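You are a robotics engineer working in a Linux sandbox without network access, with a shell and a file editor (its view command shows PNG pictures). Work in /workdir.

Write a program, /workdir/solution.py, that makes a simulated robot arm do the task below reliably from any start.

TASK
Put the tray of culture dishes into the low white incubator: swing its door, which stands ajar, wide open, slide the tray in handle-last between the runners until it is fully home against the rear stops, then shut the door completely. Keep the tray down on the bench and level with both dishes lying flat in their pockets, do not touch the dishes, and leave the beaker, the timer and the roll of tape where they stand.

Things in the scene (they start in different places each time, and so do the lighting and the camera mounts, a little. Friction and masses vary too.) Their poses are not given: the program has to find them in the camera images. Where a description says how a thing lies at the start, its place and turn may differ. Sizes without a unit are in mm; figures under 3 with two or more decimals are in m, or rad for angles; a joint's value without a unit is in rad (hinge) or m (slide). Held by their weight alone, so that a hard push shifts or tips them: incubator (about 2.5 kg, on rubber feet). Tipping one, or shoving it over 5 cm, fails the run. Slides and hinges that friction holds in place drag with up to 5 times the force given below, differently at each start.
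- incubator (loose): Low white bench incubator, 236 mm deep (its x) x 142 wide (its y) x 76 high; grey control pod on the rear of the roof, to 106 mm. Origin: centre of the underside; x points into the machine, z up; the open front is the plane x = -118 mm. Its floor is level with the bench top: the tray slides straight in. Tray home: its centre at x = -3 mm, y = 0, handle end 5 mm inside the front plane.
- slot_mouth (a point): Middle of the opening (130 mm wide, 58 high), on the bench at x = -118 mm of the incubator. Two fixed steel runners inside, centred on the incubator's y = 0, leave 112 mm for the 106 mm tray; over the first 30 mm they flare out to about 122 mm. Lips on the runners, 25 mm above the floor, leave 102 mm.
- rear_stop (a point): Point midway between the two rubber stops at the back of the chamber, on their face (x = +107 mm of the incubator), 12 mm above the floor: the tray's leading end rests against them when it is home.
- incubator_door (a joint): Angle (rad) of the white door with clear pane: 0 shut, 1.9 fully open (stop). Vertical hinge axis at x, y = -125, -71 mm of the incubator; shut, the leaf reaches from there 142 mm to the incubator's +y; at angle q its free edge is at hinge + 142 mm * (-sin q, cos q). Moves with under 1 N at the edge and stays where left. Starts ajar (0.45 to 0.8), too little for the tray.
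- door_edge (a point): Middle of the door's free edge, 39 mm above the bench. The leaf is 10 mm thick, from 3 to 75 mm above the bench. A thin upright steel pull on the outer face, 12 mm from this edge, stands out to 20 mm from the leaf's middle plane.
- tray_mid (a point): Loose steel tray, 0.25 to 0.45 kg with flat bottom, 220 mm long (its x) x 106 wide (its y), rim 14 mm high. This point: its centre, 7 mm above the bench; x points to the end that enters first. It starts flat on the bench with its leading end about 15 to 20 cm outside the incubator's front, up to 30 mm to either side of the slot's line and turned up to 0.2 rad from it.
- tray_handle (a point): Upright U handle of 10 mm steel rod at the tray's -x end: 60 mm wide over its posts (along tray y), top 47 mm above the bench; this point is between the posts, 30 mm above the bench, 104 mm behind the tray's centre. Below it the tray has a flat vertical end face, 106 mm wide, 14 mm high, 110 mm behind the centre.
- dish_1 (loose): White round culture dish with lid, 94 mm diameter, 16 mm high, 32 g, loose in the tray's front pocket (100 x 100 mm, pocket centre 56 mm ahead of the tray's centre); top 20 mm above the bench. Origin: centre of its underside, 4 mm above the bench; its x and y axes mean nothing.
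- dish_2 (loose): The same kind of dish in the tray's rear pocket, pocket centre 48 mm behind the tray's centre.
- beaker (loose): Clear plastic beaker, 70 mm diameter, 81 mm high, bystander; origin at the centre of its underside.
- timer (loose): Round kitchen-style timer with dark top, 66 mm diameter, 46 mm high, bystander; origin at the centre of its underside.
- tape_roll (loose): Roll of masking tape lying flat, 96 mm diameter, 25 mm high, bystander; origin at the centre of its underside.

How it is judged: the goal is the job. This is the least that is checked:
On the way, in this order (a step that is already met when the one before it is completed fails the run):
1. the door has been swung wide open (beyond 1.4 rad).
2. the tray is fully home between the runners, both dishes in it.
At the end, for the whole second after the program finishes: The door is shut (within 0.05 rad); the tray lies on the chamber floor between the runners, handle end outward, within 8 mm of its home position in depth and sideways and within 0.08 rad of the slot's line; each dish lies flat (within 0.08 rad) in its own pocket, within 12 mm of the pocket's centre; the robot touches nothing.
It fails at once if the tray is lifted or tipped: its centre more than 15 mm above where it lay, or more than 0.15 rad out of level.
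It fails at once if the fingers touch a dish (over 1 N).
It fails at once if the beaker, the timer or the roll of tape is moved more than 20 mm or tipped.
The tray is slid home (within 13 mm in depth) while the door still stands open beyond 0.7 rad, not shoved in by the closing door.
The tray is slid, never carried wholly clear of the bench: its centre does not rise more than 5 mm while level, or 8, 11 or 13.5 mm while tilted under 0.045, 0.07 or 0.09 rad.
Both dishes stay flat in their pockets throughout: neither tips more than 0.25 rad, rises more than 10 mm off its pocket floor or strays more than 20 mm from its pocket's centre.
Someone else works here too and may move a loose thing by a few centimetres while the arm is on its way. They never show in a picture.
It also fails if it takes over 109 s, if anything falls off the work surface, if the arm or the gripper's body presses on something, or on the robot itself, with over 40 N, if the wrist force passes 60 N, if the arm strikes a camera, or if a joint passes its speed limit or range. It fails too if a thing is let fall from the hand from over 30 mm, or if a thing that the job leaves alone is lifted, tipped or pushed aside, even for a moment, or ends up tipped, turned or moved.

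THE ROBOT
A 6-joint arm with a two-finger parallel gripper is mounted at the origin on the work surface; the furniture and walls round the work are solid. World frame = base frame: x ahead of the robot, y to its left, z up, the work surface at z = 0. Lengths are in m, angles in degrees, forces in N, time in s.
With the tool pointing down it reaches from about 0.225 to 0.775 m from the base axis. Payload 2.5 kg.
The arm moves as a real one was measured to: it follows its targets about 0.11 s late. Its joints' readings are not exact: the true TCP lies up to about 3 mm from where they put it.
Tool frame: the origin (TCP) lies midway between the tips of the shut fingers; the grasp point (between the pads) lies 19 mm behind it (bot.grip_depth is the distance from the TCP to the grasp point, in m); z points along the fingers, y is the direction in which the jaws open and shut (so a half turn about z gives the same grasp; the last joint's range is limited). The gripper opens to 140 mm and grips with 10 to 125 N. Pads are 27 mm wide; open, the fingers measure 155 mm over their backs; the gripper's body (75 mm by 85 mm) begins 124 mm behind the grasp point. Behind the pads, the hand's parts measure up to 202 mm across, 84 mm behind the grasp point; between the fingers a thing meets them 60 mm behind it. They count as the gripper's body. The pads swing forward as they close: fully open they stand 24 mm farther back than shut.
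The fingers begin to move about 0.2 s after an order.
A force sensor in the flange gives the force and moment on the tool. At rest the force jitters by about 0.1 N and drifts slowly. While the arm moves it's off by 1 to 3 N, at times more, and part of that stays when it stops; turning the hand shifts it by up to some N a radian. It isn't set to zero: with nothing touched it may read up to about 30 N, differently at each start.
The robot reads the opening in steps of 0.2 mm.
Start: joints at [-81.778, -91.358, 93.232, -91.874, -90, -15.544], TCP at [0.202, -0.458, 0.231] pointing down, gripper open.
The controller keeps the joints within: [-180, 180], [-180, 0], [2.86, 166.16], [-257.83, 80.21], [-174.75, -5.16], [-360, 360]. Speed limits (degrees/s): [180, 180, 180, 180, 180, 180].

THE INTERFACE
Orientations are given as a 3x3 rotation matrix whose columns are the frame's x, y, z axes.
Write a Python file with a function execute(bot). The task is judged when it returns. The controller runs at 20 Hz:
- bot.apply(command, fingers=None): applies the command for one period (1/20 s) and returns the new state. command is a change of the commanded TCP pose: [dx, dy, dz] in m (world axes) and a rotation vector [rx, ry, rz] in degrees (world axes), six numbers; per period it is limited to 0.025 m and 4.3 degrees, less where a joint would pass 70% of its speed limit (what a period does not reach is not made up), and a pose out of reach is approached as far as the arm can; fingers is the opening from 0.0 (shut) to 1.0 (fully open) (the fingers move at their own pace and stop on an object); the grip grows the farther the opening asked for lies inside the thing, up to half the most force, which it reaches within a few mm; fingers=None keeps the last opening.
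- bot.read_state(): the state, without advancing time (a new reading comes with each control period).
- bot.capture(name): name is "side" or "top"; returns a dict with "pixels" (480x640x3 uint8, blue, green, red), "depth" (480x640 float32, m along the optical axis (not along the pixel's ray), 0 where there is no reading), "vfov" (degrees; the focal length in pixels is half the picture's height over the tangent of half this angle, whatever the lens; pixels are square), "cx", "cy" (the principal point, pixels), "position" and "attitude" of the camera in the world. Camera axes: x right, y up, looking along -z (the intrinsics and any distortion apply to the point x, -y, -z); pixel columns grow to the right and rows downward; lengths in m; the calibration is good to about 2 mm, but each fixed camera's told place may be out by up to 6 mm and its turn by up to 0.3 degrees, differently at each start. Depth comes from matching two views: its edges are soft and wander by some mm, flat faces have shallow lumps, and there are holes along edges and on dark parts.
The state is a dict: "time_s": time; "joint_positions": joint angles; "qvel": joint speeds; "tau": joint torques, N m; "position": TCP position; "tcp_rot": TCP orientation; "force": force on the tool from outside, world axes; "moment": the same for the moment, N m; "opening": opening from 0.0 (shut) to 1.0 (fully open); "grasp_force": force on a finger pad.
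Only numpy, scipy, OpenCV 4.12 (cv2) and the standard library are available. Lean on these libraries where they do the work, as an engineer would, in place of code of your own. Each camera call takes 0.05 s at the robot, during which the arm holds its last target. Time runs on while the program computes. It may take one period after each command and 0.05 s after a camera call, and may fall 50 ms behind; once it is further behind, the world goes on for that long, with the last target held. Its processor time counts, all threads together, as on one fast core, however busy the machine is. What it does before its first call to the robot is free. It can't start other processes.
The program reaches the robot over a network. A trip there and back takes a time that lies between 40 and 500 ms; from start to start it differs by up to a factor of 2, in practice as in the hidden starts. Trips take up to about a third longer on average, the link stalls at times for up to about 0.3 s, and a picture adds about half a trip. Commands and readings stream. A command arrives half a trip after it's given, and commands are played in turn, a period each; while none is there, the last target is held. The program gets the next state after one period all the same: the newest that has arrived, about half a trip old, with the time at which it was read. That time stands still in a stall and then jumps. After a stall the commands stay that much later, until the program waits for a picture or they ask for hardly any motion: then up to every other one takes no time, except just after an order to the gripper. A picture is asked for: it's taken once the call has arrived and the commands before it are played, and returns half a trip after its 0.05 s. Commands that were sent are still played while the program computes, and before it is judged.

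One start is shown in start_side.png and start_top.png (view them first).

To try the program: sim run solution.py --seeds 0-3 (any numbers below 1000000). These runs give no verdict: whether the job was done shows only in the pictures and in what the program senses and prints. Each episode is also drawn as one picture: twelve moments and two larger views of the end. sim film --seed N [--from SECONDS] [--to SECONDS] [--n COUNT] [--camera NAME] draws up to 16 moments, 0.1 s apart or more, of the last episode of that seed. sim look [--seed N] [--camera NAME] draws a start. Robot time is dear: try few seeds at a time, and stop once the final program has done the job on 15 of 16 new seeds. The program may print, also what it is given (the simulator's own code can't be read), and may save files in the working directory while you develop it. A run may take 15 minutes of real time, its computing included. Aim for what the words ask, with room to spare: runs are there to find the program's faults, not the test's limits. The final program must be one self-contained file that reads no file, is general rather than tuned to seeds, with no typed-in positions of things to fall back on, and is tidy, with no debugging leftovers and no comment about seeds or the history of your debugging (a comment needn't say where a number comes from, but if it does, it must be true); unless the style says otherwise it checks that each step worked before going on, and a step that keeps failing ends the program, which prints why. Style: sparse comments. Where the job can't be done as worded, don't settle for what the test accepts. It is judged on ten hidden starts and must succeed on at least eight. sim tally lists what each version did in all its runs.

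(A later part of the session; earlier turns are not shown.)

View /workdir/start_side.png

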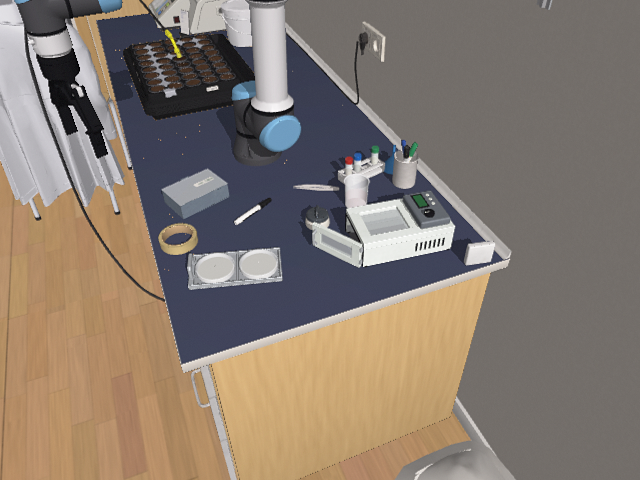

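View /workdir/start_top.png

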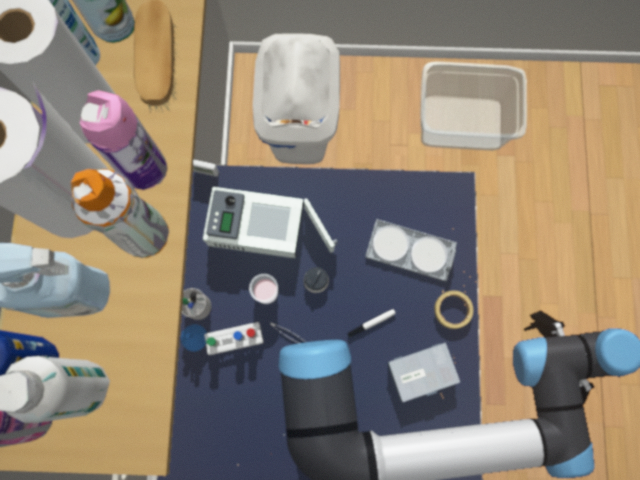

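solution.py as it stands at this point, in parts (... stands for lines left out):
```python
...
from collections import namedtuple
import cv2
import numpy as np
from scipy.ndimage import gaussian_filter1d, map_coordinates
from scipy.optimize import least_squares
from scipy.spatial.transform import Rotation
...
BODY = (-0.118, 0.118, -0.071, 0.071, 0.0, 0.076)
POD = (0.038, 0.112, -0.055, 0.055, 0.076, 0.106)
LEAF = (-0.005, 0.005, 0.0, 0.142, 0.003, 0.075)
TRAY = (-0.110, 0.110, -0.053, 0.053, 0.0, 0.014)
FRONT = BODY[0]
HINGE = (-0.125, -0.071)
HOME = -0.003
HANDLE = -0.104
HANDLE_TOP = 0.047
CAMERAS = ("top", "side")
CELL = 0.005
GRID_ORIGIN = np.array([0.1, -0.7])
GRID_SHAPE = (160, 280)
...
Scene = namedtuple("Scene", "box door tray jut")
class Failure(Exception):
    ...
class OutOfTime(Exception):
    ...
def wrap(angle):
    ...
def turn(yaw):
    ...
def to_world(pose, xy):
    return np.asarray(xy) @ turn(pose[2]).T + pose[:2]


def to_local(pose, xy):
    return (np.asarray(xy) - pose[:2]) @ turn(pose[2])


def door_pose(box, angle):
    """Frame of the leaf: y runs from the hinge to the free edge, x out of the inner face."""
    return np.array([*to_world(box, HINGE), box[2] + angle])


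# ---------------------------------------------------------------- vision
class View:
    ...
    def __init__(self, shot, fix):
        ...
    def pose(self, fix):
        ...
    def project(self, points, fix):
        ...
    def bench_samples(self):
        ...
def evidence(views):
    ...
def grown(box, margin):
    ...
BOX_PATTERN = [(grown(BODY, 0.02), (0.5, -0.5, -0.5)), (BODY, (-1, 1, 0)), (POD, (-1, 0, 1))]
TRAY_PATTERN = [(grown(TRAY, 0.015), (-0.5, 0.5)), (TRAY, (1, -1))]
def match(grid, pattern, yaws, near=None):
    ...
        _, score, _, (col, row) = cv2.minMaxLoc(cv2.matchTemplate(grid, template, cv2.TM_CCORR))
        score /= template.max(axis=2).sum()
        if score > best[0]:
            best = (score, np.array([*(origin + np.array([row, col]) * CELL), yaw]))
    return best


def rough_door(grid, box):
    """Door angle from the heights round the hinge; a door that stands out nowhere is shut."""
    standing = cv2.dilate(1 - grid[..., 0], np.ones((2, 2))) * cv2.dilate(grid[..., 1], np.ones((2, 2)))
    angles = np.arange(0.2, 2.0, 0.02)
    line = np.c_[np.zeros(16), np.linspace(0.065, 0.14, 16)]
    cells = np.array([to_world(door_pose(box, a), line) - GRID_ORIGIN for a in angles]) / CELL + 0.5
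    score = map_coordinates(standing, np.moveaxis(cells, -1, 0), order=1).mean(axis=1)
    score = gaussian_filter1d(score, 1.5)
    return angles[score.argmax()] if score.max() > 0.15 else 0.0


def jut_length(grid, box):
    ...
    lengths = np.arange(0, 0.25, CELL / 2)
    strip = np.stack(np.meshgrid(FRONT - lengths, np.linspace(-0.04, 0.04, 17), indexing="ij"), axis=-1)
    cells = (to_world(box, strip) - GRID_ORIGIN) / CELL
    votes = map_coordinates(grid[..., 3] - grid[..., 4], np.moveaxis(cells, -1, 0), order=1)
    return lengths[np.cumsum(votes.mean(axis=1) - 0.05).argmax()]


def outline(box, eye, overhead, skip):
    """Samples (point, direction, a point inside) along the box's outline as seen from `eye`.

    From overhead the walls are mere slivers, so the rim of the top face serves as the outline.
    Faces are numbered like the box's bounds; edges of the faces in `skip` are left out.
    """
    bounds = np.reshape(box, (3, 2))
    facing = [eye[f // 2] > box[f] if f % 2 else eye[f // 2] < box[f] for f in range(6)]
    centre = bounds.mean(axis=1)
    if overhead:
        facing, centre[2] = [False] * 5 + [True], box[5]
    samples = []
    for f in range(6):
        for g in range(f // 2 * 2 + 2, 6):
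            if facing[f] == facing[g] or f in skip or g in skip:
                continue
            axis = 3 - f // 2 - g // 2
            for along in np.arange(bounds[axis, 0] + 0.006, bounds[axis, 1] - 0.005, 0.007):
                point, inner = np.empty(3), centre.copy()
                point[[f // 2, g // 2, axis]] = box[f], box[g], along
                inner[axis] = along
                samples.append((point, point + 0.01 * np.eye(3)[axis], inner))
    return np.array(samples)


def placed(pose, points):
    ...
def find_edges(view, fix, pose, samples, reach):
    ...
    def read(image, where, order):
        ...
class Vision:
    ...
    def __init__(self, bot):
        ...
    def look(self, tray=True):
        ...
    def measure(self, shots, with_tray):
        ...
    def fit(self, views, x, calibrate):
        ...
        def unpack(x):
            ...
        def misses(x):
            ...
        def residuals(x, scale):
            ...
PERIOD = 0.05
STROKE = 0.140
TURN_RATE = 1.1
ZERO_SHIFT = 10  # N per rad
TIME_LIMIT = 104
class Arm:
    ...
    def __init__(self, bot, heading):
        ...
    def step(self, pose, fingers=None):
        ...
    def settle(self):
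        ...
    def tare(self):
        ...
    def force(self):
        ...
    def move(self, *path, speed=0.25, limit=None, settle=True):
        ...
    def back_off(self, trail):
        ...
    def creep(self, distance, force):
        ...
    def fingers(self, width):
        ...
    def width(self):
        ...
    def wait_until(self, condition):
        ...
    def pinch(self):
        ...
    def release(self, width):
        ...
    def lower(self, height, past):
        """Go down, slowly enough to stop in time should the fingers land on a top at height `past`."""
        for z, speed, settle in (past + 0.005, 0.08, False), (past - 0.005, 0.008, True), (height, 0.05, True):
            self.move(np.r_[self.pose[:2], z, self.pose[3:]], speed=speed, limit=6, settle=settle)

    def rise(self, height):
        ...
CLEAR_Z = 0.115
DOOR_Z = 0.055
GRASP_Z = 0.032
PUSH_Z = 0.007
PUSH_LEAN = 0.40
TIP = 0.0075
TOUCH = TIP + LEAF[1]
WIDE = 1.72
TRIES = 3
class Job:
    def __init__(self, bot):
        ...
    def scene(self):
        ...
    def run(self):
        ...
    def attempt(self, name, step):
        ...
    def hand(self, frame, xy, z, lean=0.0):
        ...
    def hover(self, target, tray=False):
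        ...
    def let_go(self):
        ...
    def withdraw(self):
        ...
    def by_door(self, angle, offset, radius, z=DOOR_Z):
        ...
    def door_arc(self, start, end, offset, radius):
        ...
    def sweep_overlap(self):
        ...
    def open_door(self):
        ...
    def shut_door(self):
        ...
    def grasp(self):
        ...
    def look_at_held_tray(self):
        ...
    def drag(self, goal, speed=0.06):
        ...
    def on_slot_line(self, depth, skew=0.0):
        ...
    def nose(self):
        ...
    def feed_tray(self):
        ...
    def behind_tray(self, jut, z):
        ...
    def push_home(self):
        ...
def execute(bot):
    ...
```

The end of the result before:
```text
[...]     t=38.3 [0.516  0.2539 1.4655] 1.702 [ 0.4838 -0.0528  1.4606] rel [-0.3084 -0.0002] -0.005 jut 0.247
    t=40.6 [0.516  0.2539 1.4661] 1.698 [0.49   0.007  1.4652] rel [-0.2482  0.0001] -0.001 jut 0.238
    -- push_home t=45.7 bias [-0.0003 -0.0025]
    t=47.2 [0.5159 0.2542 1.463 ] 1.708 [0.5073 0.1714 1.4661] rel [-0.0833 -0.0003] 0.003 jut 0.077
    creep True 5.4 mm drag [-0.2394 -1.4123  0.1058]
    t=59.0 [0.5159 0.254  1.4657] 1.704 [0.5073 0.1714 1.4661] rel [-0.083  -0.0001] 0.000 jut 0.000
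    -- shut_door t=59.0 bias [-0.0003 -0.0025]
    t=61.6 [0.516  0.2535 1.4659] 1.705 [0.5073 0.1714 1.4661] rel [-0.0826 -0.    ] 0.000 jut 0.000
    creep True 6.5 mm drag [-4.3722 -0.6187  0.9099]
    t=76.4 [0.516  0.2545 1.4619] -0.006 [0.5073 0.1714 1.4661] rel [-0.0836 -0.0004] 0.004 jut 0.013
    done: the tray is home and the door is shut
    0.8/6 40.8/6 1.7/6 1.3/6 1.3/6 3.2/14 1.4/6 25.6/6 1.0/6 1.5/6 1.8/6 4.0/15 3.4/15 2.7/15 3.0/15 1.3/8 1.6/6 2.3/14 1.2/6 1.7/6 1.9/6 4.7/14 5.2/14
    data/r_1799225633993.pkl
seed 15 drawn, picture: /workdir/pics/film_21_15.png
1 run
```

```bash
cd /workdir; sed -i 's/(past - 0.005, 0.008, True)/(past - 0.005, 0.006, True)/' solution.py; sed -n '1,40p;195,700p' solution.py; awk 'length>115' solution.py
```

```text
"""Open the incubator, slide the tray of dishes home and shut the door.

Units are m, rad, N and s. A planar pose is (x, y, yaw) in the world frame.
"""
from collections import namedtuple

import cv2
import numpy as np
from scipy.ndimage import gaussian_filter1d, map_coordinates
from scipy.optimize import least_squares
from scipy.spatial.transform import Rotation

cv2.setNumThreads(1)

# Boxes are (x0, x1, y0, y1, z0, z1) in the thing's own frame.
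BODY = (-0.118, 0.118, -0.071, 0.071, 0.0, 0.076)
POD = (0.038, 0.112, -0.055, 0.055, 0.076, 0.106)
LEAF = (-0.005, 0.005, 0.0, 0.142, 0.003, 0.075)
TRAY = (-0.110, 0.110, -0.053, 0.053, 0.0, 0.014)
FRONT = BODY[0]
HINGE = (-0.125, -0.071)
HOME = -0.003
HANDLE = -0.104
HANDLE_TOP = 0.047

CAMERAS = ("top", "side")
CELL = 0.005
GRID_ORIGIN = np.array([0.1, -0.7])
GRID_SHAPE = (160, 280)

# `box` and `tray` are planar poses, `jut` is how far the tray sticks out of the mouth.
Scene = namedtuple("Scene", "box door tray jut")


class Failure(Exception):
    """A step did not work; it may be tried again."""


class OutOfTime(Exception):
    pass
                inner[axis] = along
                samples.append((point, point + 0.01 * np.eye(3)[axis], inner))
    return np.array(samples)


def placed(pose, points):
    return np.c_[to_world(pose, points[:, :2]), points[:, 2]]


def find_edges(view, fix, pose, samples, reach):
    """Look up to `reach` pixels across the outline for a step from pale inside to dark outside."""
    point, ahead, inner = (view.project(placed(pose, samples[:, k]), fix) for k in range(3))
    tangent = (ahead - point) / np.linalg.norm(ahead - point, axis=1, keepdims=True)
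    normal = tangent[:, ::-1] * [1, -1]
    normal *= np.sign(((point - inner) * normal).sum(axis=1, keepdims=True))
    steps = np.arange(-reach - 2, reach + 2.1, 0.5)
    across = point[:, None] + steps[:, None] * normal[:, None]

    def read(image, where, order):
        return map_coordinates(image, [where[..., 1], where[..., 0]], order=order, mode="nearest")

    profile = np.mean([read(view.red, across + t * tangent[:, None], 1) for t in (-1, 0, 1)], axis=0)
    slope = -2 * gaussian_filter1d(profile, 1.2, axis=1, order=1)
    pale = read(view.pale, across, 0)
    before, peak, after = slope[:, 3:-5], slope[:, 4:-4], slope[:, 5:-3]
    good = (peak >= before) & (peak > after) & (peak > 0.15 * view.bench_red) & pale[:, 1:-7]
    if not view.overhead:
        good &= ~pale[:, 8:]
    merit = np.where(good, np.sqrt(np.abs(peak)) * np.exp(-0.5 * (steps[4:-4] / reach) ** 2), 0)
    found = good.any(axis=1) & (read(view.tallest_near, point, 0) < samples[:, 0, 2] + 0.04)
    pick = (np.flatnonzero(found), merit.argmax(axis=1)[found])
    a, b, c = before[pick], peak[pick], after[pick]
    offset = steps[4:-4][pick[1]] + 0.25 * (a - c) / (a - 2 * b + c)
    return samples[found, 0], point[found] + offset[:, None] * normal[found], normal[found]


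class Vision:
    """Finds things roughly in a plan-view map, then fits their outlines in both pictures."""

    def __init__(self, bot):
        self.bot = bot
        self.fixes = np.zeros((len(CAMERAS), 6))
        self.scene = None

    def look(self, tray=True):
        for _ in range(3):
            shots = [self.bot.capture(name) for name in CAMERAS]
            try:
                self.scene = self.measure(shots, tray)
                return self.scene
            except Failure as error:
                reason = error
        raise reason

    def measure(self, shots, with_tray):
        views = [View(shot, fix) for shot, fix in zip(shots, self.fixes)]
        grid = evidence(views)
        last = self.scene
        swing = np.arange(-0.4, 0.41, 0.04)
        if last is None:
            near = match(grid[..., :3], BOX_PATTERN, np.arange(-np.pi, np.pi, 0.17))[1]
        else:
            near = last.box
        score, box = match(grid[..., :3], BOX_PATTERN, near[2] + swing, near)
        if score < 0.25:
            raise Failure("cannot find the incubator")
        start = [*box, rough_door(grid, box)]
        if with_tray:
            near = last.tray if last else np.array([*to_world(box, (FRONT - 0.285, 0)), box[2]])
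            score, tray = match(grid[..., 3:], TRAY_PATTERN, near[2] + swing, near)
            if score < 0.2:
                raise Failure("cannot find the tray")
            start += [*tray]
        x = self.fit(views, np.array(start), calibrate=last is None)
        return Scene(x[:3], x[3], x[4:7] if with_tray else last.tray, jut_length(grid, x[:3]))

    def fit(self, views, x, calibrate):
        """Refine the poses. Calibrating also makes the cameras agree with each other and the bench."""
        count = len(x)
        # Faces left out: those that a shut door, its pull, the hinge or the tray's handle obscure.
        shut = x[3] == 0
        parts = [("incubator", BODY, [0] if shut else []), ("door", LEAF, [1, 2, 3] if shut else [2]),
                 ("tray", TRAY, [0])][:2 + (count > 4)]
        if calibrate:
            x = np.r_[x, self.fixes.ravel()]
            benches = [view.bench_samples() for view in views]

        def unpack(x):
            poses = [x[:3], door_pose(x[:3], x[3]), x[4:7]]
            return poses, x[count:].reshape(-1, 6) if calibrate else self.fixes

        def misses(x):
            poses, fixes = unpack(x)
            result = []
            for v, p, points, pixels, normals in edges:
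                miss = ((views[v].project(placed(poses[p], points), fixes[v]) - pixels) * normals).sum(axis=1)
                if shut and p == 1 and views[v].overhead and len(miss):
                    miss -= miss.mean()  # a sliver of the door's face shifts this edge; only its slant counts
                result.append(miss)
            return result

        def residuals(x, scale):
            miss = np.concatenate(misses(x)) / scale
            terms = [miss / (1 + miss ** 2) ** 0.25, (x[:count] - anchor) / 0.05]
            if calibrate:
                for view, fix, bench in zip(views, unpack(x)[1], benches):
                    position, attitude = view.pose(fix)
                    terms += [(bench @ attitude[2] + position[2]) / 0.006, fix / np.repeat([0.003, 0.002], 3)]
            return np.concatenate(terms)

        anchor = x[:count].copy()
        outlines = [(v, p, outline(box, np.r_[to_local(pose, view.position[:2]), view.position[2]],
                                   view.overhead, skip))
                    for v, view in enumerate(views)
                    for p, ((_, box, skip), pose) in enumerate(zip(parts, unpack(x)[0]))]
        for reach in (7, 5, 3, 2, 2) if calibrate else (4, 3, 2):
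            poses, fixes = unpack(x)
            edges = [(v, p, *find_edges(views[v], fixes[v], poses[p], samples, reach))
                     for v, p, samples in outlines]
            x = least_squares(residuals, x, args=(reach / 4,), x_scale=0.01, max_nfev=8, ftol=1e-4).x

        for p, (name, _, _) in enumerate(parts):
            hits = sum((np.abs(m) < 1).sum() for m, edge in zip(misses(x), edges) if edge[1] == p)
            if hits < (8 if name == "door" else 30):
                raise Failure(f"the {name}'s outline does not match the pictures")
        self.fixes = unpack(x)[1]
        return x[:count]


# ---------------------------------------------------------------- arm

PERIOD = 0.05
STROKE = 0.140
TURN_RATE = 1.1
ZERO_SHIFT = 10  # N per rad
TIME_LIMIT = 104


class Arm:
    """Drives the hand through poses (x, y, z, heading, lean).

    The jaws open along the heading; with a lean the fingertips point partly along it.
    """

    def __init__(self, bot, heading):
        self.bot = bot
        self.state = bot.read_state()
        jaws = self.state["tcp_rot"][:, 1]
        offset = wrap(np.arctan2(jaws[1], jaws[0]) - heading)
        self.side = 1 if abs(offset) < np.pi / 2 else -1
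        self.pose = np.r_[self.state["position"], heading + wrap(2 * offset) / 2, 0.0]
        self.rotation = Rotation.from_matrix(self.state["tcp_rot"])
        self.zero = self.state["force"]
        self.drag = np.zeros(3)

    def step(self, pose, fingers=None):
        if self.state["time_s"] > TIME_LIMIT:
            raise OutOfTime("out of time")
        rotation = Rotation.from_euler("ZXZ", [pose[3] - np.pi / 2, np.pi + pose[4], np.pi * (self.side > 0)])
        change = (rotation * self.rotation.inv()).as_rotvec(degrees=True)
        before = self.state["tcp_rot"]
        self.state = self.bot.apply(np.r_[pose[:3] - self.pose[:3], change], fingers)
        self.pose, self.rotation = np.array(pose), rotation
        # Turning shifts the sensor's zero, so the zero follows the reading as far as the turn can explain.
        turned = np.linalg.norm(self.state["tcp_rot"] - before) / np.sqrt(2)
        force = self.force()
        self.zero = self.zero + force * min(1, ZERO_SHIFT * turned / (np.linalg.norm(force) + 1e-9))

    def settle(self):
        """Hold until the readings have caught up with the commands."""
        for _ in range(40):
            self.step(self.pose)
            if (np.linalg.norm(self.state["position"] - self.pose[:3]) < 0.001
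                    and np.abs(self.state["qvel"]).max() < 0.6):
                return

    def tare(self):
        readings = []
        for _ in range(3):
            self.step(self.pose)
            readings.append(self.state["force"])
        self.zero = np.mean(readings, axis=0)

    def force(self):
        return self.state["force"] - self.zero

    def move(self, *path, speed=0.25, limit=None, settle=True):
        """Follow the waypoints smoothly; back off and raise Failure if the force passes `limit`."""
        path = np.array([self.pose, *path])
        path[:, 3] = np.unwrap(path[:, 3])
        legs = np.diff(path, axis=0)
        times = np.maximum(np.linalg.norm(legs[:, :3], axis=1) / speed,
                           np.linalg.norm(legs[:, 3:], axis=1) / TURN_RATE)
        times = np.r_[0, np.cumsum(times + 1e-6)]
        rates = np.convolve(np.ones(int(times[-1] / PERIOD) + 1), np.hanning(10)[1:-1])
        trail, forces = [self.pose], []
        for t in np.cumsum(rates) / rates.sum() * times[-1]:
            self.step(np.array([np.interp(t, times, column) for column in path.T]))
            trail.append(self.pose)
            forces.append(self.force())
            if limit and np.linalg.norm(forces[-1]) > limit:
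                self.back_off(trail)
        self.drag = np.median(forces[-10:], axis=0)
        if settle:
            self.settle()
            if limit and np.linalg.norm(self.force()) > limit:
                self.back_off(trail)

    def back_off(self, trail):
        where = self.state["position"]
        gaps = np.linalg.norm(np.array(trail)[:, :3] - where, axis=1)
        before = np.flatnonzero(gaps[:gaps.argmin()] > 0.005)
        for pose in trail[before[-1] if len(before) else 0:][::-1]:
            self.step(pose)
        self.settle()
        raise Failure(f"the hand met something at {np.round(where, 3)}")

    def creep(self, distance, force):
        """Inch along the heading until the last move's drag has grown by `force`; returns whether it did."""
        start = self.pose
        direction = np.r_[turn(start[3])[:, 0], 0.0]
        for travel in np.r_[np.arange(0, distance, 0.003 * PERIOD), np.full(12, distance)]:
            self.step(start + np.r_[travel * direction, 0, 0])
            if (self.drag - self.force()) @ direction > force:
                reached = (self.state["position"] - start[:3]) @ direction
                self.step(start + np.r_[(reached - 0.001) * direction, 0, 0])
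                return True
        return False

    def fingers(self, width):
        self.step(self.pose, width / STROKE)

    def width(self):
        return self.state["opening"] * STROKE

    def wait_until(self, condition):
        for _ in range(50):
            self.step(self.pose)
            if condition():
                return True
        return False

    def pinch(self):
        """Shut the fingers gently; returns whether they hold something."""
        for width in np.linspace(0.032, 0, 12):
            self.fingers(width)
        self.wait_until(lambda: self.state["grasp_force"] > 40 or self.width() < 0.001)
        return self.state["grasp_force"] > 40 and self.width() > 0.002

    def release(self, width):
        self.fingers(width)
        if not self.wait_until(lambda: self.width() > width - 0.004):
            raise Failure("the fingers do not open")

    def lower(self, height, past):
        """Go down, slowly enough to stop in time should the fingers land on a top at height `past`."""
        for z, speed, settle in (past + 0.005, 0.08, False), (past - 0.005, 0.006, True), (height, 0.05, True):
            self.move(np.r_[self.pose[:2], z, self.pose[3:]], speed=speed, limit=6, settle=settle)

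    def rise(self, height):
        if self.pose[2] < height:
            self.move(np.r_[self.pose[:2], height, self.pose[3:]], speed=0.15, settle=False)


# ---------------------------------------------------------------- job

CLEAR_Z = 0.115
DOOR_Z = 0.055
GRASP_Z = 0.032
PUSH_Z = 0.007
PUSH_LEAN = 0.40
TIP = 0.0075
TOUCH = TIP + LEAF[1]
WIDE = 1.72
TRIES = 3


class Job:
    def __init__(self, bot):
        self.vision = Vision(bot)
        self.arm = Arm(bot, self.vision.look().box[2])
        self.bias = np.zeros(2)  # the arm's frame less the cameras' frame
        self.grip = None  # the hand's planar pose in the tray's frame while it holds the tray

    @property
    def scene(self):
        return self.vision.scene

    def run(self):
        self.attempt("open the door", self.open_door)
        self.attempt("feed the tray in", self.feed_tray)
        self.attempt("push the tray home", self.push_home)
        self.attempt("shut the door", self.shut_door)

    def attempt(self, name, step):
        for _ in range(TRIES):
            try:
                return step()
            except Failure as error:
                print(f"trying to {name}: {error}")
                self.withdraw()
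        raise Failure(f"could not {name}")

    def hand(self, frame, xy, z, lean=0.0):
        """Hand pose at a point of a frame that the cameras found, heading along its x."""
        return np.r_[to_world(frame, xy) + self.bias, z, frame[2], lean]

    def hover(self, target, tray=False):
        """Go to target() and look again from there, until the things hold still."""
        for _ in range(TRIES + 1):
            pose = target()
            self.arm.move(pose, settle=False)
            self.vision.look(tray)
            if np.linalg.norm(target()[:2] - pose[:2]) < 0.006:
                self.arm.move(target())
                return self.arm.tare()
        raise Failure("things keep moving")

    def let_go(self):
        self.arm.release(0.035)
        self.grip = None

    def withdraw(self):
        if self.grip is not None:
            self.let_go()
        pose = self.arm.pose
        if pose[4] and pose[2] < CLEAR_Z:
            self.arm.move(pose + np.r_[turn(pose[3]) @ (-0.04, 0), 0.01, 0, 0], speed=0.12, settle=False)
        self.arm.rise(CLEAR_Z)

    # The door is pushed near its top with the shut fingers, which pass over the timer and the tray.

    def by_door(self, angle, offset, radius, z=DOOR_Z):
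        return self.hand(door_pose(self.scene.box, angle), (offset, radius), z)

    def door_arc(self, start, end, offset, radius):
        return [self.by_door(angle, offset, radius) for angle in np.linspace(start, end, 25)]

    def sweep_overlap(self):
        """How far the tray reaches into the circle that the door needs."""
        hinge = to_local(self.scene.tray, to_world(self.scene.box, HINGE))
        nearest = np.clip(hinge, TRAY[0:4:2], TRAY[1:4:2])
        return LEAF[3] + 0.005 - np.linalg.norm(hinge - nearest)

    def open_door(self):
        radius, gap = 0.118, 0.030
        for _ in range(TRIES):
            self.arm.fingers(0)
            self.hover(lambda: self.by_door(self.scene.door, gap, radius, 0.092), tray=True)
            if self.sweep_overlap() < 0:
                break
            self.arm.rise(CLEAR_Z)
            self.grasp()
            back = turn(self.scene.box[2]) @ (max(self.sweep_overlap(), 0) + 0.015, 0)
            self.drag(self.scene.tray - np.r_[back, 0])
            self.withdraw()
        else:
            raise Failure("the tray stays in the door's way")
        start, goal = self.scene.door, WIDE
        if start > WIDE - 0.1:
            return self.arm.rise(CLEAR_Z)
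        self.arm.lower(DOOR_Z, past=LEAF[5])
        for _ in range(TRIES):
            self.arm.move(*self.door_arc(start, goal, TOUCH, radius), speed=0.07, limit=14, settle=False)
            self.arm.move(self.by_door(goal, gap, radius), speed=0.1, settle=False)
            angle = self.vision.look(tray=False).door
            if angle > WIDE - 0.1:
                return self.arm.rise(CLEAR_Z)
            if angle < goal - 0.25:
                break
            start, goal = goal, goal + WIDE - angle
        raise Failure(f"the door only stands at {angle:.2f} rad")

    def shut_door(self):
        radius, gap = 0.092, -0.032
        self.hover(lambda: self.by_door(self.scene.door, gap, radius, CLEAR_Z))
        self.arm.lower(DOOR_Z, past=LEAF[5])
        arc = self.door_arc(max(self.scene.door, 0.3), 0.3, -TOUCH, radius)
        self.arm.move(*arc, self.by_door(0, -TOUCH - 0.02, radius), speed=0.06, limit=14, settle=False)
        self.arm.move(self.by_door(0, -TOUCH - 0.005, radius), speed=0.02, limit=14)
        stopped = self.arm.creep(0.015, 4)
        self.arm.move(self.by_door(0, gap, radius), speed=0.06, settle=False)
        self.arm.rise(CLEAR_Z)
        self.arm.move(self.by_door(0, -0.18, radius, 0.15), settle=False)
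        angle = self.vision.look(tray=False).door
        if not stopped:
            raise Failure("the door did not meet its stop")
        if angle > 0.035:
            raise Failure(f"the door still stands at {angle:.2f} rad")

    # The tray is steered by its handle until the runners guide it, then pushed by its end face.

    def grasp(self):
        """Pinch the handle's top bar from front and back, which squares the tray to the hand."""
        self.arm.fingers(0.05)
        self.hover(lambda: self.hand(self.scene.tray, (HANDLE, 0), 0.07), tray=True)
        self.arm.lower(GRASP_Z, past=HANDLE_TOP)
        self.grip = np.array([HANDLE, 0, 0])
        if not self.arm.pinch() or self.arm.width() > 0.015:
            raise Failure("the fingers missed the handle")
        self.look_at_held_tray()

    def look_at_held_tray(self):
        """The bar lies midway between the pads, which shows the cameras' error along the tray."""
        tray = self.vision.look().tray
        x, y = to_local(tray, self.arm.pose[:2] - self.bias)
        twist = wrap(self.arm.pose[3] - tray[2])
        if abs(x - HANDLE) > 0.02 or abs(y) > 0.025 or abs(twist) > 0.15:
            raise Failure("the tray is not in the hand")
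        self.bias += turn(tray[2]) @ (x - HANDLE, 0)
        self.grip = np.array([HANDLE, y, twist])

    def drag(self, goal, speed=0.06):
        pose = self.hand(goal, self.grip[:2], GRASP_Z) + [0, 0, 0, self.grip[2], 0]
        try:
            self.arm.move(pose, speed=speed, limit=15)
        finally:
            yaw = self.arm.pose[3] - self.grip[2]
            centre = self.arm.pose[:2] - self.bias - turn(yaw) @ self.grip[:2]
            self.vision.scene = self.scene._replace(tray=np.r_[centre, yaw])

    def on_slot_line(self, depth, skew=0.0):
        """Tray pose with its leading end on the slot's line, `depth` inside the front."""
        box = self.scene.box
        yaw = box[2] + skew
        return np.r_[to_world(box, (FRONT + depth, 0)) - turn(yaw) @ (TRAY[1], 0), yaw]

    def nose(self):
        """Depth, sideways offset and skew of the tray's leading end in the slot."""
        box, tray = self.scene.box, self.scene.tray
        x, y = to_local(box, to_world(tray, (TRAY[1], 0)))
        return x - FRONT, y, wrap(tray[2] - box[2])

    def feed_tray(self):
        self.grasp()
        depth, offset, skew = self.nose()
        if depth < -0.11:
            # Swing the leading end onto the line first, to clear the door and the bystanders.
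            self.drag(self.on_slot_line(depth, skew - offset / (TRAY[1] - HANDLE)), speed=0.03)
            self.drag(self.on_slot_line(-0.08))
            self.look_at_held_tray()
        for _ in range(TRIES + 1):
            self.drag(self.on_slot_line(-0.02))
            self.look_at_held_tray()
            depth, offset, skew = self.nose()
            if abs(depth + 0.02) < 0.008 and abs(offset) < 0.002 and abs(skew) < 0.015:
                break
        else:
            raise Failure("the tray will not line up with the slot")
        try:
            self.drag(self.on_slot_line(0.145), speed=0.05)
        except Failure:
            self.drag(self.on_slot_line(-0.04))
            raise
        self.let_go()
        self.arm.rise(0.075)
        self.vision.scene = self.scene._replace(jut=2 * TRAY[1] - self.nose()[0])

    def behind_tray(self, jut, z):
        """Leaning fingertip against the end face of a tray that sticks out by `jut`."""
        return self.hand(self.scene.box, (FRONT - jut - TIP * np.cos(PUSH_LEAN), 0), z, PUSH_LEAN)

    def push_home(self):
        home = FRONT - HOME - TRAY[0]
        self.arm.fingers(0)
        expected = self.scene.jut
        self.hover(lambda: self.behind_tray(max(expected, self.scene.jut) + 0.035, 0.075))
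        jut = max(expected, self.scene.jut)
        self.arm.move(self.behind_tray(jut + 0.025, 0.02), speed=0.08, limit=8, settle=False)
        self.arm.move(self.behind_tray(jut + 0.02, PUSH_Z), speed=0.01, limit=6)
        self.arm.move(self.behind_tray(home + 0.005, PUSH_Z), speed=0.035, limit=14)
        if not self.arm.creep(0.015, 5):
            raise Failure("the tray did not meet the rear stops")
        self.withdraw()
        if self.vision.look(tray=False).jut > 0.012:
            raise Failure("the tray still sticks out")


def execute(bot):
    try:
        Job(bot).run()
        print("done: the tray is home and the door is shut")
    except (Failure, OutOfTime) as error:
        print(f"stopped: {error}")
```

```bash
cd /workdir; python3 - <<'E'
import re
s=open('solution.py').read()
def rep(a,b):
    global s
    assert s.count(a)==1,(a,s.count(a))
    s=s.replace(a,b)
def within(a,b):
    global s
    i=s.index(a); j=s.index(b,i+1)
    s=s[:i]+re.sub(r'\bbox\b','body',s[i:j])+s[j:]
within('# `box` and','class Failure'); within('def door_pose','# ------'); within('def rough_door','def outline')
within('    def measure','    def fit'); within('class Job:','def execute')
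s=s.replace('BOX_PATTERN','BODY_PATTERN')
rep('# `body` and `tray` are planar poses, `jut` is how far the tray sticks out of the mouth.',"# The incubator's pose, the door's angle, the tray's pose and how far the tray sticks out of the mouth.")
rep('self.drag = np.zeros(3)','self.resistance = np.zeros(3)'); rep('self.drag = np.median','self.resistance = np.median'); rep('(self.drag - self.force())','(self.resistance - self.force())')
rep("""Inch along the heading until the last move's drag has grown by `force`; returns whether it did.""","""Inch along the heading until the resistance grows by `force`; returns whether it did.""")
rep('TIP = 0.0075\n','TIP = 0.0075  # thickness of one fingertip\n')
open('solution.py','w').write(s)
E
grep -n '\bbox\b' solution.py | cut -c1-110; sim run solution.py --seeds 100-107
```

```text
124:def grown(box, margin):
125:    return box[0] - margin, box[1] + margin, box[2] - margin, box[3] + margin
146:        for box, weights in pattern:
147:            template[(x > box[0]) & (x < box[1]) & (y > box[2]) & (y < box[3])] = weights
175:def outline(box, eye, overhead, skip):
176:    """Samples (point, direction, a point inside) along the box's outline as seen from `eye`.
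179:    Faces are numbered like the box's bounds; edges of the faces in `skip` are left out.
181:    bounds = np.reshape(box, (3, 2))
182:    facing = [eye[f // 2] > box[f] if f % 2 else eye[f // 2] < box[f] for f in range(6)]
185:        facing, centre[2] = [False] * 5 + [True], box[5]
194:                point[[f // 2, g // 2, axis]] = box[f], box[g], along
306:        outlines = [(v, p, outline(box, np.r_[to_local(pose, view.position[:2]), view.position[2]],
309:                    for p, ((_, box, skip), pose) in enumerate(zip(parts, unpack(x)[0]))]
seed 100: ran (63.32 s, 0.92 s of it while the program computed)
  peaks (forces smoothed over 0.04 s; joint_speed as a share of its limit): {'wrist_N': 9.03, 'joint_speed': 0.33}
  printed:
    done: the tray is home and the door is shut
seed 101: ran (64.36 s, 0.92 s of it while the program computed)
  peaks (forces smoothed over 0.04 s; joint_speed as a share of its limit): {'wrist_N': 8.63, 'joint_speed': 0.34}
  printed:
    done: the tray is home and the door is shut
seed 102: ran (65.4 s, 1.16 s of it while the program computed)
  peaks (forces smoothed over 0.04 s; joint_speed as a share of its limit): {'wrist_N': 8.7, 'joint_speed': 0.34}
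  printed:
    done: the tray is home and the door is shut
seed 103: ran (63.58 s, 0.91 s of it while the program computed)
  peaks (forces smoothed over 0.04 s; joint_speed as a share of its limit): {'wrist_N': 8.24, 'joint_speed': 0.34}
  printed:
    done: the tray is home and the door is shut
seed 104: ran (65.93 s, 0.86 s of it while the program computed)
  peaks (forces smoothed over 0.04 s; joint_speed as a share of its limit): {'wrist_N': 10.27, 'joint_speed': 0.34}
  printed:
    done: the tray is home and the door is shut
seed 105: ran (65.28 s, 0.94 s of it while the program computed)
  peaks (forces smoothed over 0.04 s; joint_speed as a share of its limit): {'wrist_N': 10.12, 'joint_speed': 0.34}
  printed:
    done: the tray is home and the door is shut
seed 106: ran (67.85 s, 1.12 s of it while the program computed)
  peaks (forces smoothed over 0.04 s; joint_speed as a share of its limit): {'wrist_N': 10.56, 'joint_speed': 0.34}
  printed:
    done: the tray is home and the door is shut
seed 107: ran (66.23 s, 1.19 s of it while the program computed)
  peaks (forces smoothed over 0.04 s; joint_speed as a share of its limit): {'wrist_N': 10.0, 'joint_speed': 0.34}
  printed:
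    done: the tray is home and the door is shut
seed 100 drawn, picture: /workdir/pics/film_29_100.png
seed 101 drawn, picture: /workdir/pics/film_29_101.png
seed 102 drawn, picture: /workdir/pics/film_29_102.png
seed 103 drawn, picture: /workdir/pics/film_29_103.png
seed 104 drawn, picture: /workdir/pics/film_29_104.png
seed 105 drawn, picture: /workdir/pics/film_29_105.png
seed 106 drawn, picture: /workdir/pics/film_29_106.png
seed 107 drawn, picture: /workdir/pics/film_29_107.png
8 run
```

```bash
cd /workdir; sim run solution.py --seeds 108-115; python3 - <<'E'
import cv2,numpy as np,glob
t=[];u=[]
for s in range(100,116):
    full=cv2.imread(sorted(glob.glob('pics/film_*_%d.png'%s))[-1]); im=full[675:]
    a=cv2.resize(im[155:305,165:330],None,fx=2.9,fy=2.9,interpolation=cv2.INTER_CUBIC); cv2.putText(a,str(s),(5,20),0,.7,(0,255,255),2); t.append(a)
    a=cv2.resize(full[:225,:300],(600,450),interpolation=cv2.INTER_CUBIC); b=im[:,600:]
    a,b=[cv2.cvtColor(x[140:310,130:490],cv2.COLOR_BGR2GRAY) for x in(a,cv2.GaussianBlur(b,(0,0),1))]
    u.append(cv2.resize(np.dstack([a,a,b]),None,fx=1.35,fy=1.35))
for n,x in(('ends',t),('diffs',u)): cv2.imwrite('pics/%s.png'%n,np.vstack([np.hstack(x[i:i+4]) for i in range(0,16,4)]))
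E
```

View /workdir/pics/ends.png

View /workdir/pics/diffs.png

```text
seed 108: ran (64.6 s, 0.92 s of it while the program computed)
  peaks (forces smoothed over 0.04 s; joint_speed as a share of its limit): {'wrist_N': 8.21, 'joint_speed': 0.34}
  printed:
    done: the tray is home and the door is shut
seed 109: ran (63.92 s, 0.87 s of it while the program computed)
  peaks (forces smoothed over 0.04 s; joint_speed as a share of its limit): {'wrist_N': 10.22, 'joint_speed': 0.34}
  printed:
    done: the tray is home and the door is shut
seed 110: ran (64.22 s, 1.18 s of it while the program computed)
  peaks (forces smoothed over 0.04 s; joint_speed as a share of its limit): {'wrist_N': 9.68, 'joint_speed': 0.34}
  printed:
    done: the tray is home and the door is shut
seed 111: ran (63.2 s, 0.89 s of it while the program computed)
  peaks (forces smoothed over 0.04 s; joint_speed as a share of its limit): {'wrist_N': 9.35, 'joint_speed': 0.34}
  printed:
    done: the tray is home and the door is shut
seed 112: ran (66.85 s, 0.81 s of it while the program computed)
  peaks (forces smoothed over 0.04 s; joint_speed as a share of its limit): {'wrist_N': 10.28, 'joint_speed': 0.34}
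  printed:
    done: the tray is home and the door is shut
seed 113: ran (63.56 s, 1.07 s of it while the program computed)
  peaks (forces smoothed over 0.04 s; joint_speed as a share of its limit): {'wrist_N': 8.96, 'joint_speed': 0.34}
  printed:
    done: the tray is home and the door is shut
seed 114: ran (61.75 s, 0.89 s of it while the program computed)
  peaks (forces smoothed over 0.04 s; joint_speed as a share of its limit): {'wrist_N': 8.3, 'joint_speed': 0.33}
  printed:
    done: the tray is home and the door is shut
seed 115: ran (65.03 s, 0.85 s of it while the program computed)
  peaks (forces smoothed over 0.04 s; joint_speed as a share of its limit): {'wrist_N': 9.83, 'joint_speed': 0.34}
  printed:
    done: the tray is home and the door is shut
seed 108 drawn, picture: /workdir/pics/film_37_108.png
seed 109 drawn, picture: /workdir/pics/film_37_109.png
seed 110 drawn, picture: /workdir/pics/film_37_110.png
seed 111 drawn, picture: /workdir/pics/film_37_111.png
seed 112 drawn, picture: /workdir/pics/film_37_112.png
seed 113 drawn, picture: /workdir/pics/film_37_113.png
seed 114 drawn, picture: /workdir/pics/film_37_114.png
seed 115 drawn, picture: /workdir/pics/film_37_115.png
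8 run
```

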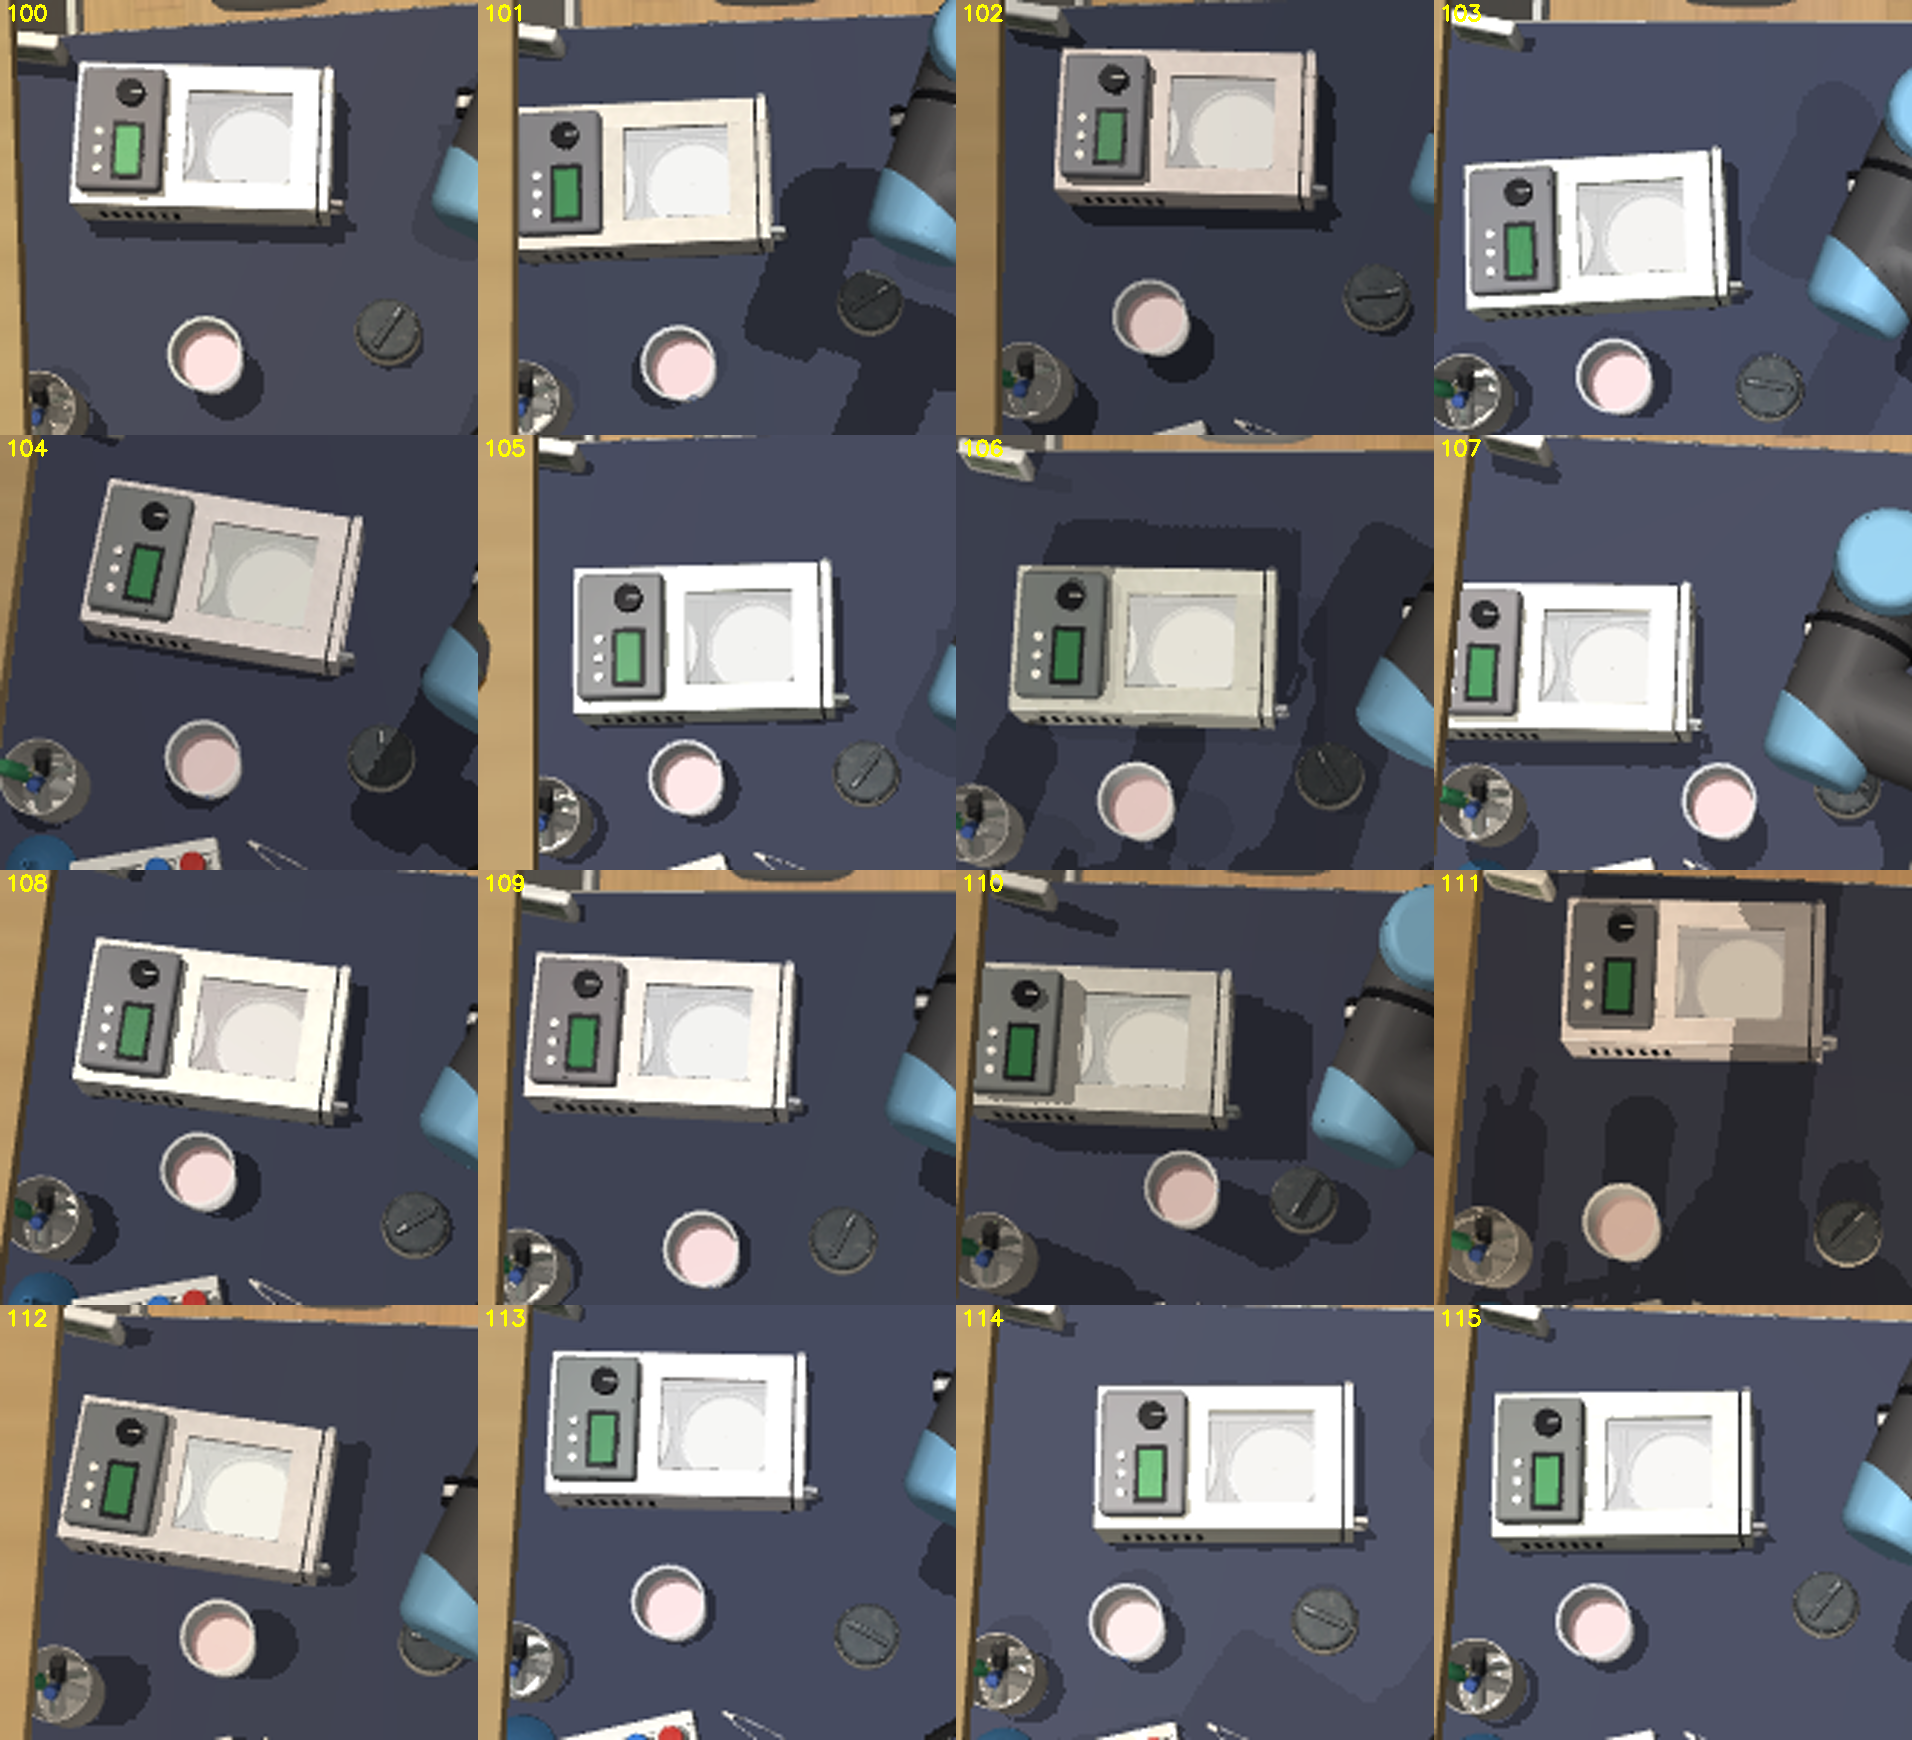

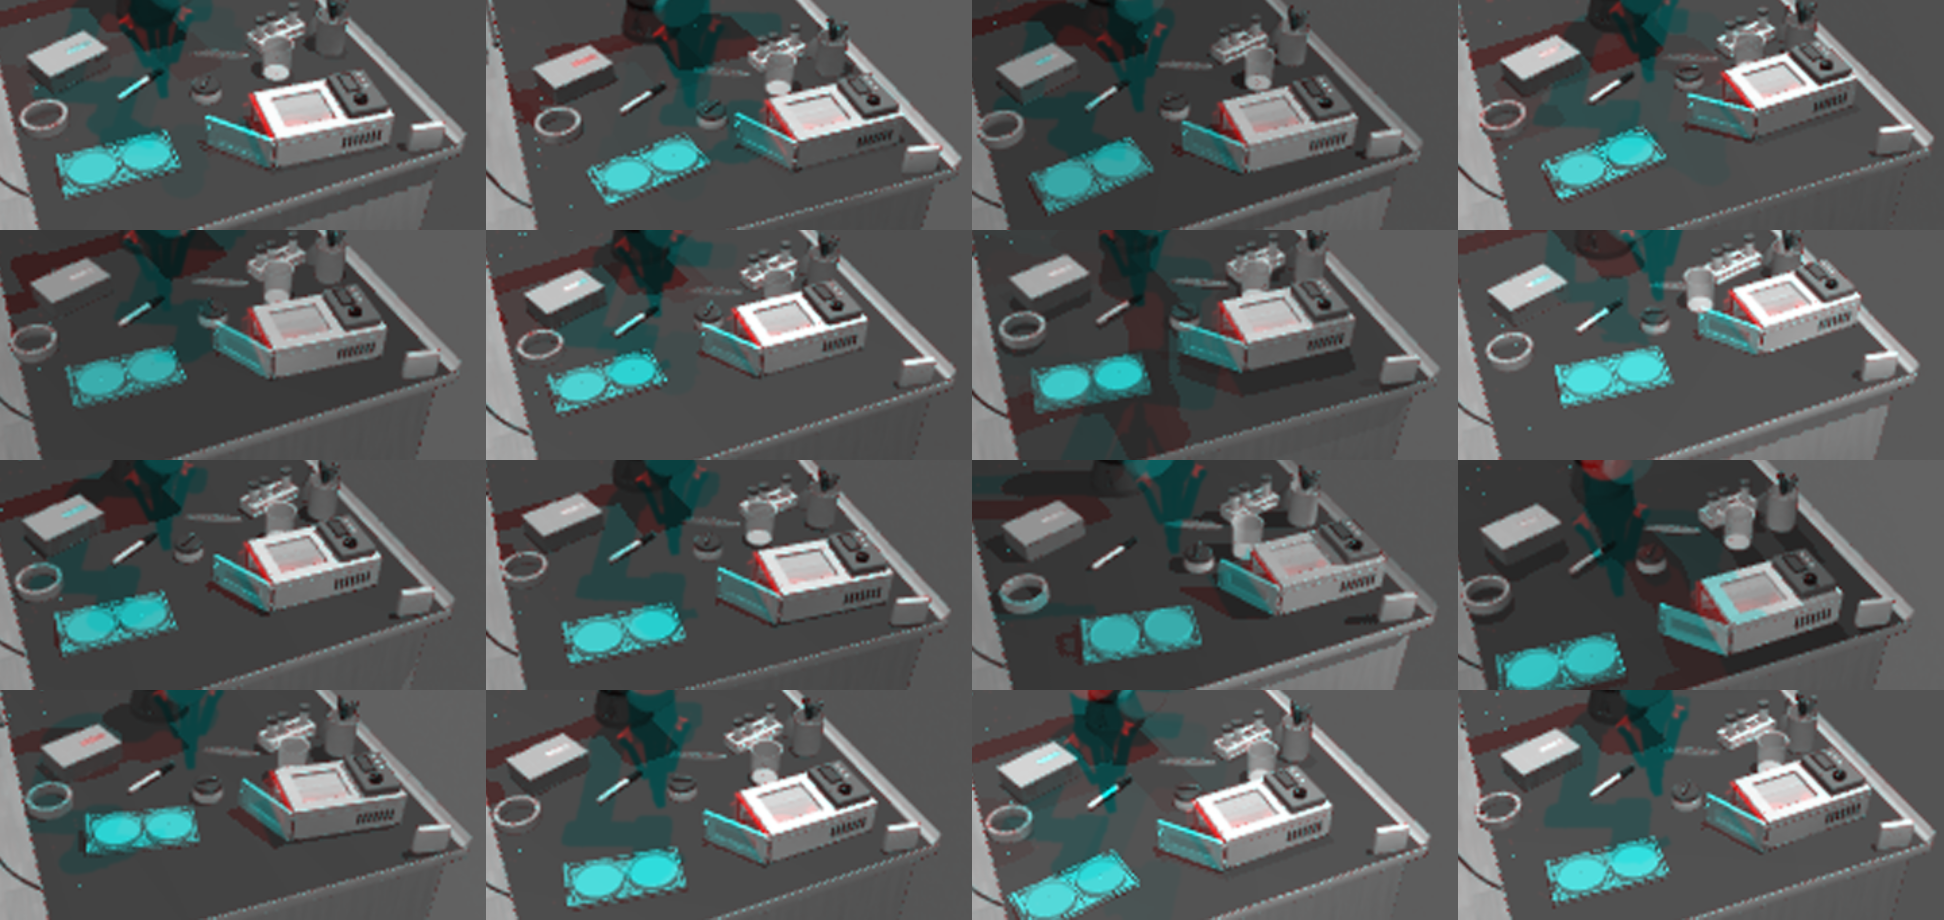

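```bash
cd /workdir; sim tally; rm -rf data dev*.py inj_*.py rec_tail.py grab.py viz.py v2.py vtest.py rview.py plog.py flog.py salv.py stress.py cmp.py __pycache__; ls; grep -n "print\|open(" solution.py
```

```text
version 1, grab.py: 4 runs, on seeds 0-3; peak wrist force 0 N, highest fall 0 mm, largest shift of a thing to be left alone 0 mm
version 2, dev.py: 1 runs, on seeds 0; peak wrist force 6 N, highest fall 0 mm, largest shift of a thing to be left alone 0 mm
version 3, dev.py: 1 runs, on seeds 0; peak wrist force 12 N, highest fall 0 mm, largest shift of a thing to be left alone 0 mm
version 4, dev.py: 4 runs, on seeds 1-4; peak wrist force 10 N, highest fall 0 mm, largest shift of a thing to be left alone 0 mm
version 5, dev.py: 4 runs, on seeds 5-8; peak wrist force 11 N, highest fall 0 mm, largest shift of a thing to be left alone 0 mm
version 6, dev.py: 4 runs, on seeds 9-12; peak wrist force 10 N, highest fall 0 mm, largest shift of a thing to be left alone 0 mm
version 7, deva.py: 1 runs, on seeds 13; peak wrist force 8 N, highest fall 0 mm, largest shift of a thing to be left alone 0 mm
version 8, devb.py: 1 runs, on seeds 14; peak wrist force 11 N, highest fall 0 mm, largest shift of a thing to be left alone 0 mm
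version 9, deva.py: 1 runs, on seeds 15; peak wrist force 39 N, highest fall 0 mm, largest shift of a thing to be left alone 0 mm
version 10, solution.py as it stands: 16 runs, on seeds 100-115; peak wrist force 11 N, highest fall 0 mm, largest shift of a thing to be left alone 0 mm
pics
solution.py
start_side.png
start_top.png
494:                print(f"trying to {name}: {error}")
676:        print("done: the tray is home and the door is shut")
678:        print(f"stopped: {error}")
```

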